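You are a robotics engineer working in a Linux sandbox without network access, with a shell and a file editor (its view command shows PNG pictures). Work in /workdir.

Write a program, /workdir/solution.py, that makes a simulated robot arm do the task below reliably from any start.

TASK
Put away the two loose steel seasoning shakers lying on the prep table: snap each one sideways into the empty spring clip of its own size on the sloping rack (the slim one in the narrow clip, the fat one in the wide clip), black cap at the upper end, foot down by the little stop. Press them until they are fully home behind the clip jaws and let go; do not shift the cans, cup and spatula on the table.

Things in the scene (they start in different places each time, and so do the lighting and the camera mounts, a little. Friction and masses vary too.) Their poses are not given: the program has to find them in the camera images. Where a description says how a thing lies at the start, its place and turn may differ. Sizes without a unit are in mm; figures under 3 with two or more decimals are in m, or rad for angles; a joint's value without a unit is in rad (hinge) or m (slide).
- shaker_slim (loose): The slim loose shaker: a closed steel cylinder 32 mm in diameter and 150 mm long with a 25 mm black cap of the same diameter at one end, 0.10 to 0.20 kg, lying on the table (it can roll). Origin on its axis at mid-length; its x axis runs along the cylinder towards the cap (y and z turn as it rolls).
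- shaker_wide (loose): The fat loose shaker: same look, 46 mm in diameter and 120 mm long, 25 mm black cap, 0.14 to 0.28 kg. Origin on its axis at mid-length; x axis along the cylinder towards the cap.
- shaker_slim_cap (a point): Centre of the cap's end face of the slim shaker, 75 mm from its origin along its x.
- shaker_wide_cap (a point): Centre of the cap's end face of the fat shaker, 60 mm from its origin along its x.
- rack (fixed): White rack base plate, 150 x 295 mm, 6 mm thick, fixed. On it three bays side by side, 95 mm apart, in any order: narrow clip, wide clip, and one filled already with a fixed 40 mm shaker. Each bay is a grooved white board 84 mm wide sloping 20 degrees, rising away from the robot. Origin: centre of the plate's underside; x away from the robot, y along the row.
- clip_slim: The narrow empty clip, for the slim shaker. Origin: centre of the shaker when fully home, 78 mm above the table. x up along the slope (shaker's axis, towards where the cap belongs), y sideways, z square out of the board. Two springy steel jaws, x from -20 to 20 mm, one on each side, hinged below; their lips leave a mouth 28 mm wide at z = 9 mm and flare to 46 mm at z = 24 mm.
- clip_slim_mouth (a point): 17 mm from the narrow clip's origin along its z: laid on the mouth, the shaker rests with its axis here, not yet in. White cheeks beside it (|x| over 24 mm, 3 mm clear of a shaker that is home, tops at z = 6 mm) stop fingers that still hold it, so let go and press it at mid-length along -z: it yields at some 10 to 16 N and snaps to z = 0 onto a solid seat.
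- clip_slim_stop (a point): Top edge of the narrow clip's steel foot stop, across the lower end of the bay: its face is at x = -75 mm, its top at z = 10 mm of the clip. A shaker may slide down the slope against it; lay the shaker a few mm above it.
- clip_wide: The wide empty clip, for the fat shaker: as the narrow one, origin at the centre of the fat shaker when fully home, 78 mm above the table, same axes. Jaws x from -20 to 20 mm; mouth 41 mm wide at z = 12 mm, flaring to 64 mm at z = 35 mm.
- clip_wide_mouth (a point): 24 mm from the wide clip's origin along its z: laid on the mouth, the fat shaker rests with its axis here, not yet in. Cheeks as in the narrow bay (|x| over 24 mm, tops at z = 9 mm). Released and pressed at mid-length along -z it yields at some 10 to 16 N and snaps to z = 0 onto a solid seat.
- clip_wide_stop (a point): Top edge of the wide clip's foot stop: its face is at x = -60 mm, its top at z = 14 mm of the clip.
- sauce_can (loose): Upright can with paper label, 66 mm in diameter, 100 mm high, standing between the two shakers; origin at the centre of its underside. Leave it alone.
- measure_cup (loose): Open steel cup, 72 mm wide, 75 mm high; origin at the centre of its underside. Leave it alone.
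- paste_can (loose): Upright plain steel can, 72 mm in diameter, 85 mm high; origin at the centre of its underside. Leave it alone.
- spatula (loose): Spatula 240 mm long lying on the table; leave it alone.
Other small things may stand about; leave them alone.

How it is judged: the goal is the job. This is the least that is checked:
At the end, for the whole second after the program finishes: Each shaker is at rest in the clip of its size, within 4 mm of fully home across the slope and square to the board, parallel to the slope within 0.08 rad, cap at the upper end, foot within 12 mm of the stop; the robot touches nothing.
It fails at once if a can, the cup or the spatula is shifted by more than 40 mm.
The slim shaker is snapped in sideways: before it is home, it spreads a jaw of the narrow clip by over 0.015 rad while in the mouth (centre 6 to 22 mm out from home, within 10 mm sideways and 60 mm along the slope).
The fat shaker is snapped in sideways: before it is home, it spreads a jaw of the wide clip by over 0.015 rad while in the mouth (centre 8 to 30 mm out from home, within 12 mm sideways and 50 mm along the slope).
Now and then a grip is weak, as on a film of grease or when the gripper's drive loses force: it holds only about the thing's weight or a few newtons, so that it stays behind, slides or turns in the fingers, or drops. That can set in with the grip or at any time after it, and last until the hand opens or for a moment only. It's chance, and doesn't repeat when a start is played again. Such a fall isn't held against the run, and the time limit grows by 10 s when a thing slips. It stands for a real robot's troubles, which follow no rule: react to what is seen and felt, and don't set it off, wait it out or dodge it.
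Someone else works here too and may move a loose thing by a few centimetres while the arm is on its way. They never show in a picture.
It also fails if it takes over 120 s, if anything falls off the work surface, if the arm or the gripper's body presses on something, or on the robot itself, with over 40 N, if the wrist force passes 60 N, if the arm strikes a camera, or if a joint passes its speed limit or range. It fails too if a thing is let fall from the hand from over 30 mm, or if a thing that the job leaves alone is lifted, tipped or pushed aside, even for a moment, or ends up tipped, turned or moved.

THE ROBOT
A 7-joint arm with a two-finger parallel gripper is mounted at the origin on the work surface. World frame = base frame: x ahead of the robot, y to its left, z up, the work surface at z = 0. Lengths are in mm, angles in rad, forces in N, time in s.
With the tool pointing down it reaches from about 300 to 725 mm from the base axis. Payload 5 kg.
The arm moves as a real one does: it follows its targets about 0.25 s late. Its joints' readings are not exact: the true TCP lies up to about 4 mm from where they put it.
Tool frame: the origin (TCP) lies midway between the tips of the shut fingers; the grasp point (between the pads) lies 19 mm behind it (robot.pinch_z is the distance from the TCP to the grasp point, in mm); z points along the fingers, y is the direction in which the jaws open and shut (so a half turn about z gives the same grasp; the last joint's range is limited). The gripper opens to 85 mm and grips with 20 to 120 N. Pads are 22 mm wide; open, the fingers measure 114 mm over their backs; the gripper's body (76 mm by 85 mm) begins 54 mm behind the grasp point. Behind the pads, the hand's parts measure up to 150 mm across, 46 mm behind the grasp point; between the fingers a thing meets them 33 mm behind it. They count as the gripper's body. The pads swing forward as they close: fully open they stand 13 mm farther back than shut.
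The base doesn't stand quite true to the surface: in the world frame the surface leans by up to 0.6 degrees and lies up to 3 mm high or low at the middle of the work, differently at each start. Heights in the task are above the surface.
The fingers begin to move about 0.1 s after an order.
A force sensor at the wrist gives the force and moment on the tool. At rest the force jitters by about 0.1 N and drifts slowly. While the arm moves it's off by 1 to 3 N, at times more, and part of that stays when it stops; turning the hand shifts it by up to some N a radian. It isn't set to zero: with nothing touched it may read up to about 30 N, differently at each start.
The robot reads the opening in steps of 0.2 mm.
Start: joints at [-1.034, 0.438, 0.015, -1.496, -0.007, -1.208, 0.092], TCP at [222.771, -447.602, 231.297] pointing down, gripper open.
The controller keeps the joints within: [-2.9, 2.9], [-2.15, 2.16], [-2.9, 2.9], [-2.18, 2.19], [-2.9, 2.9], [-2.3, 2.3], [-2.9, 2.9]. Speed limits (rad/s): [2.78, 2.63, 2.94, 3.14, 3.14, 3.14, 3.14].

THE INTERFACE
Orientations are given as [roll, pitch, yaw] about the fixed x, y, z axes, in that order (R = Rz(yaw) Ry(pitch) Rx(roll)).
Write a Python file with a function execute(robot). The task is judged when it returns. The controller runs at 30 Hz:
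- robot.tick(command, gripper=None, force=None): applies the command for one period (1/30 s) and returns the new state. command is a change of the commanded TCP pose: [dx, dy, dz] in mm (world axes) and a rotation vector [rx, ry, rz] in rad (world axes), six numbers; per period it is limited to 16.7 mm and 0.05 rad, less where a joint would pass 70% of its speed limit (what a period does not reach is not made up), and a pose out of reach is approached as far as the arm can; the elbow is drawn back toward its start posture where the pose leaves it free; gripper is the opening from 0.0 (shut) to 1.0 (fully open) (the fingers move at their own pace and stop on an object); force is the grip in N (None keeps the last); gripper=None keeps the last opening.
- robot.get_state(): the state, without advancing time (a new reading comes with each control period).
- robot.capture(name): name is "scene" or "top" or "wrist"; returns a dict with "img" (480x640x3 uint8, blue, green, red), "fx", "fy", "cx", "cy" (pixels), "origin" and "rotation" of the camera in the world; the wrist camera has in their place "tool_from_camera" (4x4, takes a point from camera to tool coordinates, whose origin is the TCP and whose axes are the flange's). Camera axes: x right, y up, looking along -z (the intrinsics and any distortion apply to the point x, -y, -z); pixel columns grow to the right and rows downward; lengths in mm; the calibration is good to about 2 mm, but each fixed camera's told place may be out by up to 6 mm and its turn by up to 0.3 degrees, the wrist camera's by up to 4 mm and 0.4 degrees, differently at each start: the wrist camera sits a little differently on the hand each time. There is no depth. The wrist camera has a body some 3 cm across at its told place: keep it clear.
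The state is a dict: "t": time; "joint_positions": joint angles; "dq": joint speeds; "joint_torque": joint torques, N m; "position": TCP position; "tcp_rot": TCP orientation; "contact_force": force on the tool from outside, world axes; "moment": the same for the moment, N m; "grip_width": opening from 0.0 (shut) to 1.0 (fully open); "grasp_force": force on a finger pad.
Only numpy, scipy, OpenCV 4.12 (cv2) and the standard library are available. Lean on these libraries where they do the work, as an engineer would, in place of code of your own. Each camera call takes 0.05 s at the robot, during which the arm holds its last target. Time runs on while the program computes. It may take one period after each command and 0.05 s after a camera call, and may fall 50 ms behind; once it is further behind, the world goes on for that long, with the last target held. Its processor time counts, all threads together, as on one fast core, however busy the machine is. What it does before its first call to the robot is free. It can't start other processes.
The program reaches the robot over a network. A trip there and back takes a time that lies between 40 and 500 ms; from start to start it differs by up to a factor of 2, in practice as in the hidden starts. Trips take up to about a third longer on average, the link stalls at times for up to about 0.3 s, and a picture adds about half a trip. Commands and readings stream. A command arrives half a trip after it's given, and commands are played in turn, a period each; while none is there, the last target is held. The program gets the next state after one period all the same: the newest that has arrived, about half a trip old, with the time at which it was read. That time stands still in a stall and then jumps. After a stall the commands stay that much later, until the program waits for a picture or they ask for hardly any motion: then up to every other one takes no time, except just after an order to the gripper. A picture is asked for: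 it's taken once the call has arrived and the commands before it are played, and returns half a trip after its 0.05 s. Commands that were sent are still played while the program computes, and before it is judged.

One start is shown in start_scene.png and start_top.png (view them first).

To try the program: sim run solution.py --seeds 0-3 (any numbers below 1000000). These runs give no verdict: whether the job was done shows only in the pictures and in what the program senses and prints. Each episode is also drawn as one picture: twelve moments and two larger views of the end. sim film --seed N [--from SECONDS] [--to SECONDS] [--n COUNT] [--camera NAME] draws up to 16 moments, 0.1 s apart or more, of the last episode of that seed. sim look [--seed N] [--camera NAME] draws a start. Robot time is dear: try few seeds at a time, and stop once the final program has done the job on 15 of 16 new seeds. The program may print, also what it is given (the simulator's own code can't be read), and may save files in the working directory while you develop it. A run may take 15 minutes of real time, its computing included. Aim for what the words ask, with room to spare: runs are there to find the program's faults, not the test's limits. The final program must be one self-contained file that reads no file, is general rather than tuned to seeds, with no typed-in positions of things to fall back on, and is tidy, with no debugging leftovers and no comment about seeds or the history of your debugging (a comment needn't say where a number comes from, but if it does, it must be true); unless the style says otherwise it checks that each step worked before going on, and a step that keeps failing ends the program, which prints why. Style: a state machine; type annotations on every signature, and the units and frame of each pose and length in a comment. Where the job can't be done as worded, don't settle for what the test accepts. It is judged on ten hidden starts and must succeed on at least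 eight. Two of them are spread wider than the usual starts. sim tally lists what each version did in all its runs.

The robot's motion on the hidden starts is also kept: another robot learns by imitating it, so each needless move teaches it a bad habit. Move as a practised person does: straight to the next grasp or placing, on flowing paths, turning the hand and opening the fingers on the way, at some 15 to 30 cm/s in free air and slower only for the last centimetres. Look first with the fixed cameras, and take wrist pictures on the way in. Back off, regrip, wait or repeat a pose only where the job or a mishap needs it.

View /workdir/start_scene.png

View /workdir/start_top.png

```bash
cd /workdir; ls -la; sim --help; sim tally; nproc; python3 -V
```

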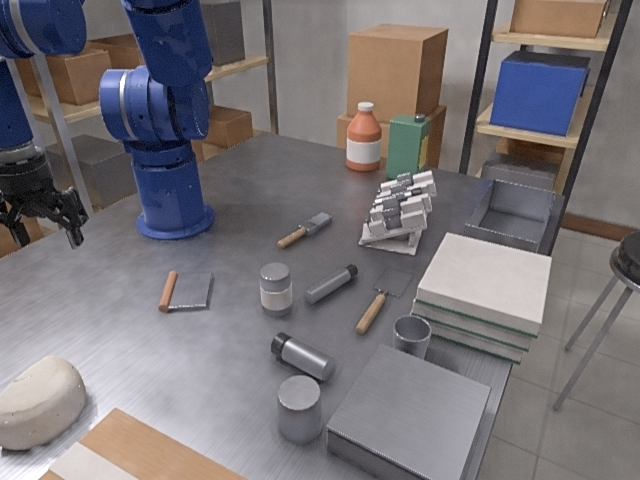

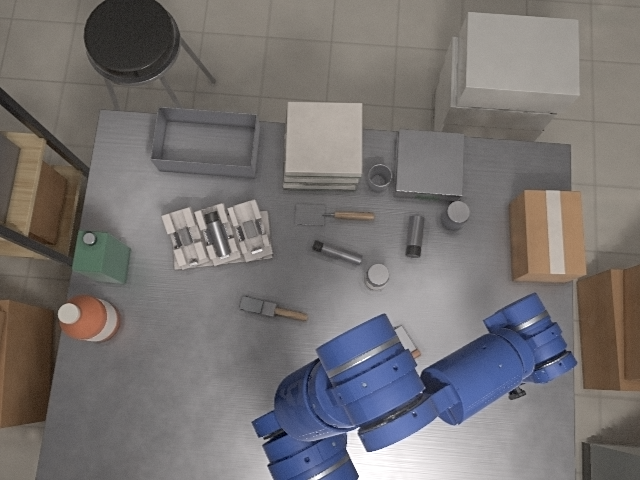

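```text
total 844
drwxr-xr-x  3 agent agent   4096 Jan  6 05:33 .
drwxr-xr-x 23 root  root    4096 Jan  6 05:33 ..
drwxr-xr-x  2 agent agent   4096 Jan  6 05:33 pics
-rw-r--r--  1 agent agent 431706 Jan  1  1970 start_scene.png
-rw-r--r--  1 agent agent 413771 Jan  1  1970 start_top.png
usage: sim [-h] {run,look,film,tally} ...

positional arguments:
  {run,look,film,tally}

options:
  -h, --help            show this help message and exit
no runs yet
4
Python 3.13.15
```

```bash
cd /workdir; sim run --help; sim look --help; sim film --help; ls pics; for s in 1 2 3; do sim look --seed $s --camera top; done; sim look --seed 1 --camera wrist; python3 -c "import matplotlib, PIL"
```

```text
usage: sim run [-h] [--seeds SEEDS] [--film] program

positional arguments:
  program

options:
  -h, --help     show this help message and exit
  --seeds SEEDS
  --film
usage: sim look [-h] [--seed SEED] [--camera CAMERA]

options:
  -h, --help       show this help message and exit
  --seed SEED
  --camera CAMERA
usage: sim film [-h] [--seed SEED] [--from START] [--to STOP] [--n N]
                [--camera CAMERA]

options:
  -h, --help       show this help message and exit
  --seed SEED
  --from START
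  --to STOP
  --n N
  --camera CAMERA
picture: /workdir/pics/look_1.png
picture: /workdir/pics/look_2.png
picture: /workdir/pics/look_3.png
picture: /workdir/pics/look_4.png
Traceback (most recent call last):
  File "<string>", line 1, in <module>
    import matplotlib, PIL
ModuleNotFoundError: No module named 'matplotlib'
```

```bash
cd /workdir; mkdir -p d; cat > cap.py <<'E'
import pickle, numpy as np, time, os
def execute(robot):
    o={n:robot.capture(n) for n in ("top","scene","wrist")}
    o['state']=robot.get_state()
    n=len([f for f in os.listdir('d') if f.startswith('cap')])
    pickle.dump(o,open(f'd/cap{n}.pkl','wb'))
    print(n,{k:{a:b for a,b in v.items() if a!='img'} for k,v in o.items()}, robot.pinch_z, [a for a in dir(robot)])
E
sim run cap.py --seeds 0-0; python3 -c "
import cv2,numpy as np
a=[cv2.imread(f'pics/look_{i}.png') for i in (1,2,3,4)]
print([x.shape for x in a])
cv2.imwrite('m.png',np.vstack([np.hstack(a[:2]),np.hstack(a[2:])]))"
```

View /workdir/m.png

```text
seed 0: ran (2.4 s)
  peaks (forces smoothed over 0.04 s; joint_speed as a share of its limit): {'wrist_N': 0.03, 'joint_speed': 0.0}
  printed:
    0 {'top': {'fx': 573.0151341506114, 'fy': 573.0151341506114, 'cx': 317.75061026178673, 'cy': 250.57477056898534, 'origin': array([ 188.11519241,  -19.01440979, 1680.63531571]), 'rotation': array([ 0.21035871,  0.00778216, -1.59082294])}, 'scene': {'fx': 457.870129074092, 'fy': 457.870129074092, 'cx': 327.48058909853154, 'cy': 241.14225705790383, 'origin': array([ 917.87937864, -770.19122905,  700.13285476]), 'rotation': array([ 0.95356829, -0.00289719,  0.48150486])}, 'wrist': {'fx': 491.66583597957913, 'fy': 491.66583597957913, 'cx': 321.3479960115714, 'cy': 244.66594954906103, 'tool_from_camera': array([[-7.03262719e-04,  9.59968651e-01,  2.80106578e-01,
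             7.18266487e+01],
           [ 9.99999720e-01,  6.03536058e-04,  4.42284604e-04,
             2.55284782e+01],
           [ 2.55524934e-04,  2.80106811e-01, -9.59968806e-01,
            -1.43457943e+02],
           [ 0.00000000e+00,  0.00000000e+00,  0.00000000e+00,
             1.00000000e+00]])}, 'state': {'t': 0.9833, 'joint_positions': array([-1.03369628,  0.43813226,  0.01508204, -1.4968148 , -0.00671942,
           -1.20800167,  0.09170048]), 'dq': array([-0.00014194,  0.00047367,  0.00097664,  0.00101879, -0.00133998,
            0.00168981,  0.00050271]), 'joint_torque': array([-2.19735064e-01, -7.96650376e+01, -3.41526007e+00,  2.98467932e+01,
           -1.09281396e+00,  1.47270690e-02,  6.97264342e-03]), 'position': array([ 222.64935505, -447.2668011 ,  230.7770665 ]), 'tcp_rot': array([-3.14159259e+00,  1.31003730e-03, -1.10888304e+00]), 'contact_force': array([  6.96351623,  13.63665348, -22.82063663]), 'moment': array([ 0.41756159, -0.01630608,  0.1169554 ]), 'grasp_force': 0.0, 'grip_width': 1.0002810304449647}} 18.700000000000003 ['MotionError', '__class__', '__delattr__', '__dict__', '__dir__', '__doc__', '__eq__', '__format__', '__ge__', '__getattribute__', '__getstate__', '__gt__', '__hash__', '__init__', '__init_subclass__', '__le__', '__lt__', '__module__', '__ne__', '__new__', '__reduce__', '__reduce_ex__', '__repr__', '__setattr__', '__sizeof__', '__str__', '__subclasshook__', '__weakref__', 'capture', 'get_state', 'pinch_z', 'tick']
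1 run
[(480, 640, 3), (480, 640, 3), (480, 640, 3), (480, 640, 3)]
```

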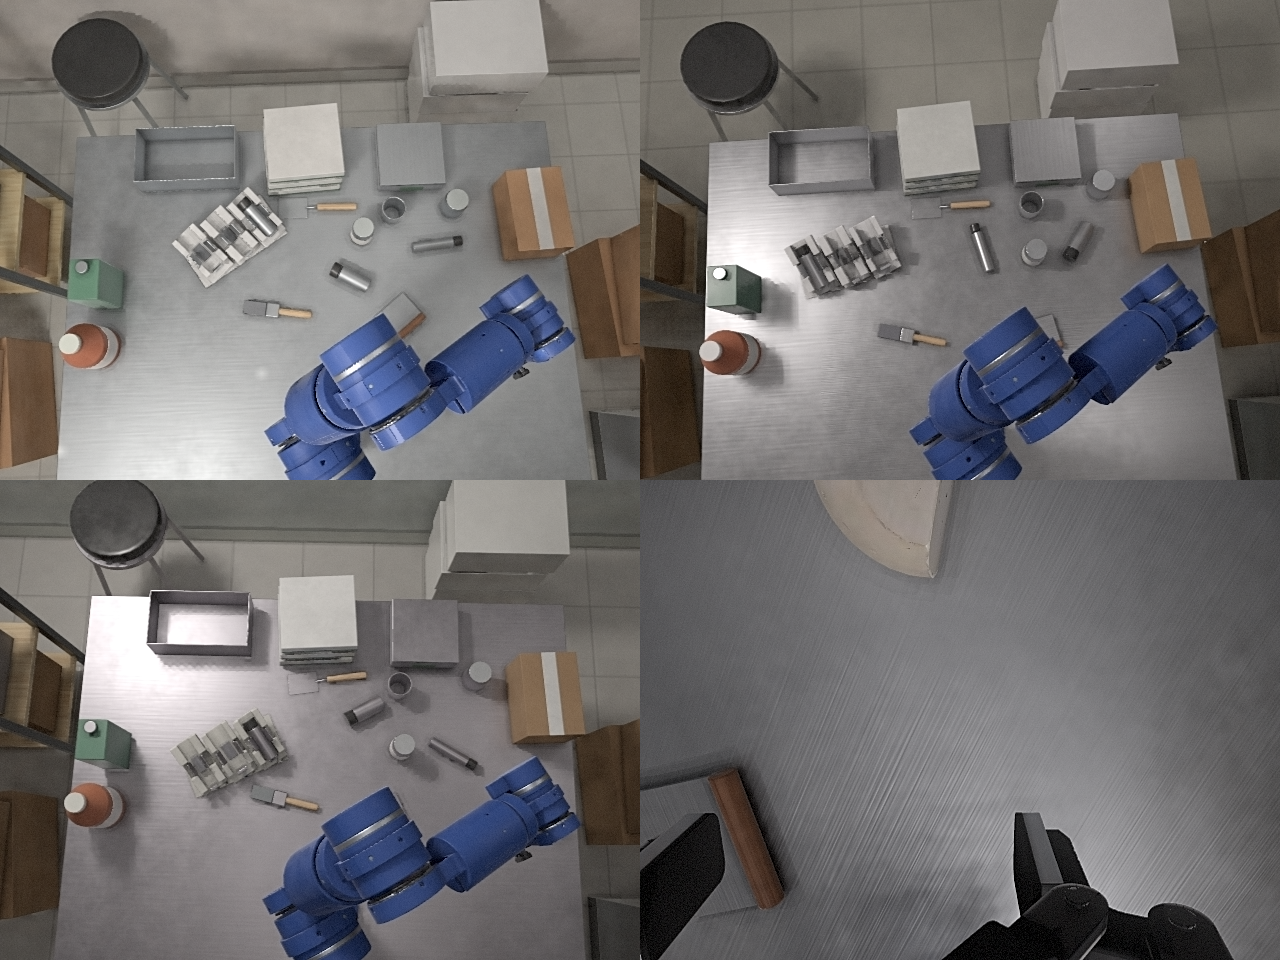

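```bash
cd /workdir; sed -i '$d' cap.py; sim run cap.py --seeds 1-15 | grep -c ran; ls d; cat > u.py <<'E'
import pickle, numpy as np, cv2
from scipy.spatial.transform import Rotation as Ro
def load(n): return pickle.load(open(f'd/{n}.pkl','rb'))
def cam(c,st=None):
    K=np.array([[c['fx'],0,c['cx']],[0,c['fy'],c['cy']],[0,0,1]])
    if 'origin' in c: R=Ro.from_euler('xyz',c['rotation']).as_matrix(); o=c['origin']
    else:
        Rt=Ro.from_euler('xyz',st['tcp_rot']).as_matrix(); T=c['tool_from_camera']; R=Rt@T[:3,:3]; o=st['position']+Rt@T[:3,3]
    return K,R@np.diag([1,-1,-1]),o
def proj(C,P):
    K,R,o=C; q=(np.asarray(P,float)-o)@R@K.T; return q[...,:2]/q[...,2:]
def back(C,uv,z):
    K,R,o=C; d=R@np.linalg.solve(K,[*uv,1]); return o+d*(z-o[2])/d[2]
def ortho(c,C,z,x0=250,x1=800,y0=-500,y1=550,s=1):
    X,Y=np.meshgrid(np.arange(x1,x0,-s),np.arange(y1,y0,-s),indexing='ij')
    uv=proj(C,np.stack([X,Y,X*0+z],-1)).astype(np.float32)
    return cv2.remap(c['img'],uv[...,0],uv[...,1],cv2.INTER_CUBIC)
E
python3 -c "
from u import *
a=[]
for i in range(16):
    d=load(f'cap{i}'); a.append(ortho(d['top'],cam(d['top']),20,s=1.6))
cv2.imwrite('m.png',np.vstack([np.hstack(a[i:i+3]) for i in range(0,15,3)]))
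"
```

View /workdir/m.png

```text
15
cap0.pkl
cap1.pkl
cap10.pkl
cap11.pkl
cap12.pkl
cap13.pkl
cap14.pkl
cap15.pkl
cap2.pkl
cap3.pkl
cap4.pkl
cap5.pkl
cap6.pkl
cap7.pkl
cap8.pkl
cap9.pkl
```

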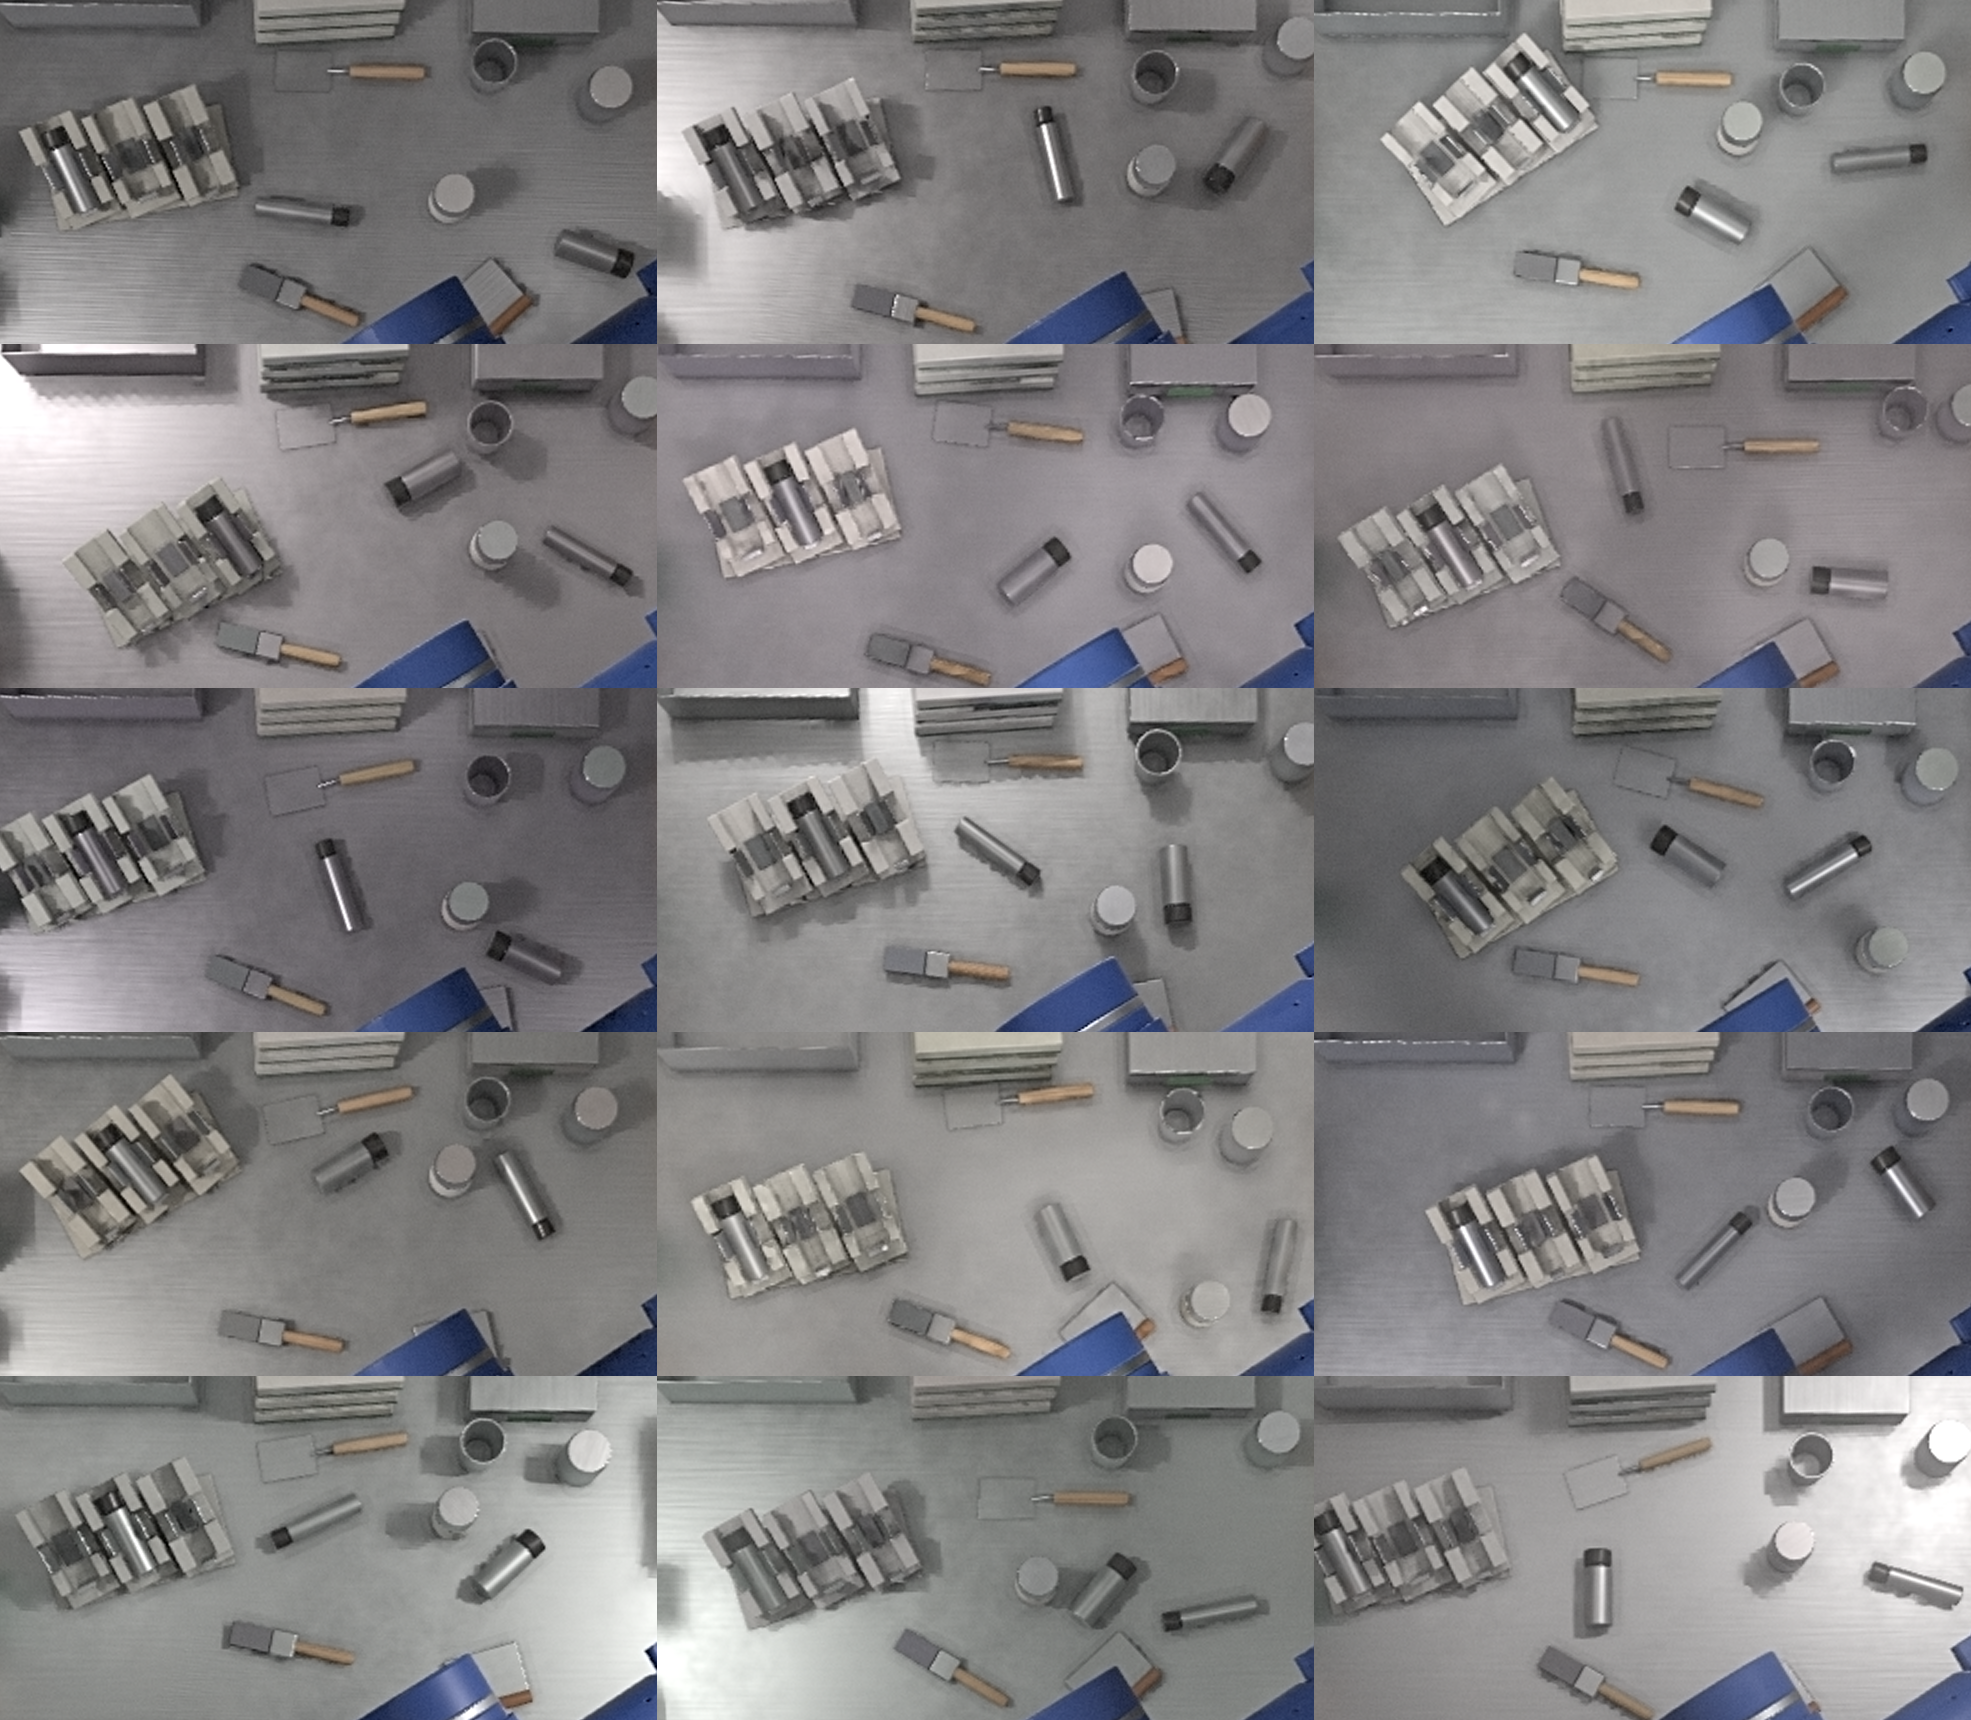

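```bash
cd /workdir; cat > survey.py <<'E'
import pickle, numpy as np
from scipy.spatial.transform import Rotation as Ro
def execute(robot):
    s=robot.get_state(); P=s['position'].copy(); R=Ro.from_euler('xyz',s['tcp_rot'])
    log=[]; pics=[]
    def go(p,r,g=None,hold=20,v=250):
        nonlocal P,R
        p=np.array(p,float); w=(r*R.inv()).as_rotvec(); d=p-P
        n=int(max(np.linalg.norm(d)/v,np.linalg.norm(w)/0.9,0.3)*30)+1
        a=0
        for i in range(1,n+1+hold):
            t=min(i/n,1); b=t*t*(3-2*t)
            st=robot.tick(np.r_[d*(b-a),w*(b-a)],gripper=g); a=b; log.append((P+d*b,st))
        P=p;R=r
    def pic(name='wrist'):
        c=robot.capture(name); pics.append((c,robot.get_state()))
    def down(yaw,pitch=0,roll=0): return Ro.from_euler('z',yaw)*Ro.from_euler('y',pitch)*Ro.from_euler('x',np.pi+roll)
    pic('top');pic('scene')
    go([400,-380,170],down(-1.7)); pic()
    go([450,30,170],down(-1.6)); pic()
    go([450,30,90],down(-1.6),0.6); pic()
    go([450,100,230],down(0.3),1)
    c=np.array([531,329,78.]); ey=np.array([-np.sin(.3),np.cos(.3),0])
    for yaw,pi,ro,dy,dist in [(.3,0,0,0,200),(.3,-.35,0,0,200),(.3,-.35,0,-95,90),(.3,-.35,0,0,90),(.3,-.35,0,95,90),(.3,-.9,0,0,160),(.3,0.3,0,0,170),(.3,0,.7,0,170),(.3,0,-.6,0,170),(1.87,0,0,0,170),(1.87,.5,0,0,190)]:
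        r=down(yaw,pi,ro); go(c+ey*dy-r.apply([0,0,dist]),r); pic()
    pic('scene')
    go([450,100,250],down(1.87),0.0); pic(); pic('scene')
    go([450,100,250],down(3.0),0.4); pic(); pic('scene')
    go([450,100,250],down(3.4),0.7); pic(); pic('scene')
    go([450,100,250],down(3.7),1); pic(); pic('scene')
    pickle.dump((pics,log),open('d/survey0.pkl','wb'))
    for c,s in pics: print(s['t'],s['position'].round(1),s['tcp_rot'].round(3),s['joint_positions'].round(2),s['contact_force'].round(1))
E
sim run survey.py --seeds 0-0; python3 -c "
from u import *
p,l=load('survey0')
a=[c['img'] for c,s in p[2:]]
a+=[a[0]*0]*(24-len(a))
cv2.imwrite('m.png',np.vstack([np.hstack(a[i:i+3]) for i in range(0,12,3)]))
cv2.imwrite('m2.png',np.vstack([np.hstack(a[i:i+3]) for i in range(12,24,3)]))
"
```

View /workdir/m.png

View /workdir/m2.png

```text
seed 0: ran (42.08 s)
  peaks (forces smoothed over 0.04 s; joint_speed as a share of its limit): {'wrist_N': 1.7, 'joint_speed': 0.69}
  printed:
    0.25 [ 222.7 -447.3  230.8] [-3.142e+00  1.000e-03 -1.109e+00] [-1.03  0.44  0.02 -1.5  -0.01 -1.21  0.09] [  6.9  13.5 -22.8]
    0.6417 [ 222.6 -447.3  230.8] [-3.142e+00  1.000e-03 -1.109e+00] [-1.03  0.44  0.02 -1.5  -0.01 -1.21  0.09] [  6.9  13.6 -22.7]
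    2.4833 [ 399.3 -381.2  171.4] [-3.141e+00 -2.000e-03 -1.703e+00] [-0.68  0.61 -0.01 -1.39  0.   -1.13  1.02] [ 10.8  11.3 -22.9]
    5.2083 [450.5  28.9 170.6] [-3.141e+00 -3.000e-03 -1.601e+00] [ 0.15  0.4   0.01 -1.76 -0.01 -0.99  1.77] [ 10.4  11.9 -22.9]
    6.5917 [450.2  29.7  90.9] [-3.141e+00 -1.000e-03 -1.600e+00] [ 0.17  0.53 -0.02 -1.84  0.01 -0.77  1.75] [ 10.5  12.1 -22.8]
    11.4667 [531.5 328.7 278.8] [ 3.139e+00 -3.000e-03  3.000e-01] [ 0.46  0.65  0.34 -0.97 -0.21 -1.54  0.44] [ -2.    8.2 -23.2]
    12.925 [473.5 310.4 267.8] [ 3.138 -0.316  0.3  ] [ 0.7   0.32  0.05 -1.64 -0.2  -0.91  0.55] [ -1.5   8.7 -24.8]
    14.5917 [535.5 228.5 163.3] [ 3.139 -0.313  0.297] [ 0.53  0.48 -0.01 -1.73 -0.11 -0.62  0.3 ] [ -1.5   8.9 -24.9]
    16.0167 [509.3 321.3 164.6] [ 3.139 -0.318  0.301] [ 0.75  0.54 -0.06 -1.65 -0.15 -0.67  0.51] [ -1.5   8.7 -24.9]
    17.5167 [480.7 412.4 164.4] [ 3.14  -0.317  0.3  ] [ 0.92  0.62 -0.07 -1.52 -0.19 -0.74  0.69] [ -1.6   8.5 -25. ]
    19.1833 [427.3 307.6 174.1] [ 3.129 -0.792  0.305] [ 1.65  0.8  -0.83 -2.16  0.15  0.19  0.72] [  0.1   9.3 -27.1]
    21.5917 [561.8 359.  226.1] [3.126 0.164 0.33 ] [ 0.5   1.05  0.61 -0.33 -0.49 -1.97  0.38] [ -2.2   8.3 -22. ]
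    23.6917 [547.7 242.3 194.4] [-2.459 -0.128  0.235] [-0.17  0.63  0.41 -1.43  0.51 -1.12 -0.35] [ -2.6   8.2 -20.4]
    26.4333 [487.  437.7 202.8] [ 2.516 -0.1    0.405] [ 1.03  1.1   0.15 -0.61 -0.67 -1.78  0.72] [ -1.4   6.4 -26.2]
    29.5833 [516.1 343.8 232.7] [ 3.117 -0.14   1.896] [ 0.39  0.6   0.35 -1.19 -0.08 -1.3  -1.2 ] [  2.7  -1.5 -23.9]
    31.325 [489.8 431.2 230.2] [3.128 0.363 1.898] [ 0.85  0.97  0.34 -0.63 -0.56 -1.8  -0.89] [  3.2  -1.9 -20.5]
    31.7083 [488.7 431.9 229.6] [3.132 0.36  1.9  ] [ 0.85  0.97  0.33 -0.62 -0.56 -1.8  -0.89] [  2.9  -1.7 -20.7]
    34.025 [434.2 117.  234.6] [ 3.119 -0.14   1.901] [ 0.24  0.32  0.01 -1.64  0.15 -1.17 -1.71] [  2.8  -1.7 -23.8]
    34.35 [434.4 116.1 234.7] [ 3.118 -0.14   1.899] [ 0.24  0.32  0.01 -1.64  0.15 -1.17 -1.71] [  3.1  -1.5 -23.9]
    36.6833 [434.5 117.7 234.7] [ 3.116 -0.14   3.032] [ 0.16  0.38  0.19 -1.56  0.01 -1.32 -2.69] [ 11.    0.3 -24. ]
    37.0583 [434.6 115.8 234.8] [ 3.118 -0.14   3.029] [ 0.16  0.38  0.18 -1.56  0.01 -1.32 -2.69] [ 11.2   0.4 -24. ]
    38.5667 [434.6 116.3 234.6] [ 3.117 -0.14  -2.872] [-0.12  0.33  0.61 -1.67 -0.13 -1.34 -2.89] [ 12.8   3.  -23.7]
    38.925 [434.4 116.  234.6] [ 3.117 -0.14  -2.871] [-0.12  0.33  0.61 -1.67 -0.13 -1.34 -2.89] [ 12.7   2.9 -23.9]
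    40.3083 [434.4 116.7 235.4] [ 3.119 -0.14  -2.639] [-0.55  0.31  1.22 -1.82 -0.25 -1.36 -2.9 ] [ 13.2   4.7 -24. ]
    40.675 [434.2 116.4 234.2] [ 3.115 -0.142 -2.639] [-0.55  0.31  1.22 -1.82 -0.25 -1.36 -2.9 ] [ 13.1   4.8 -23.9]
seed 0 drawn, picture: /workdir/pics/film_17_0.png
1 run
```

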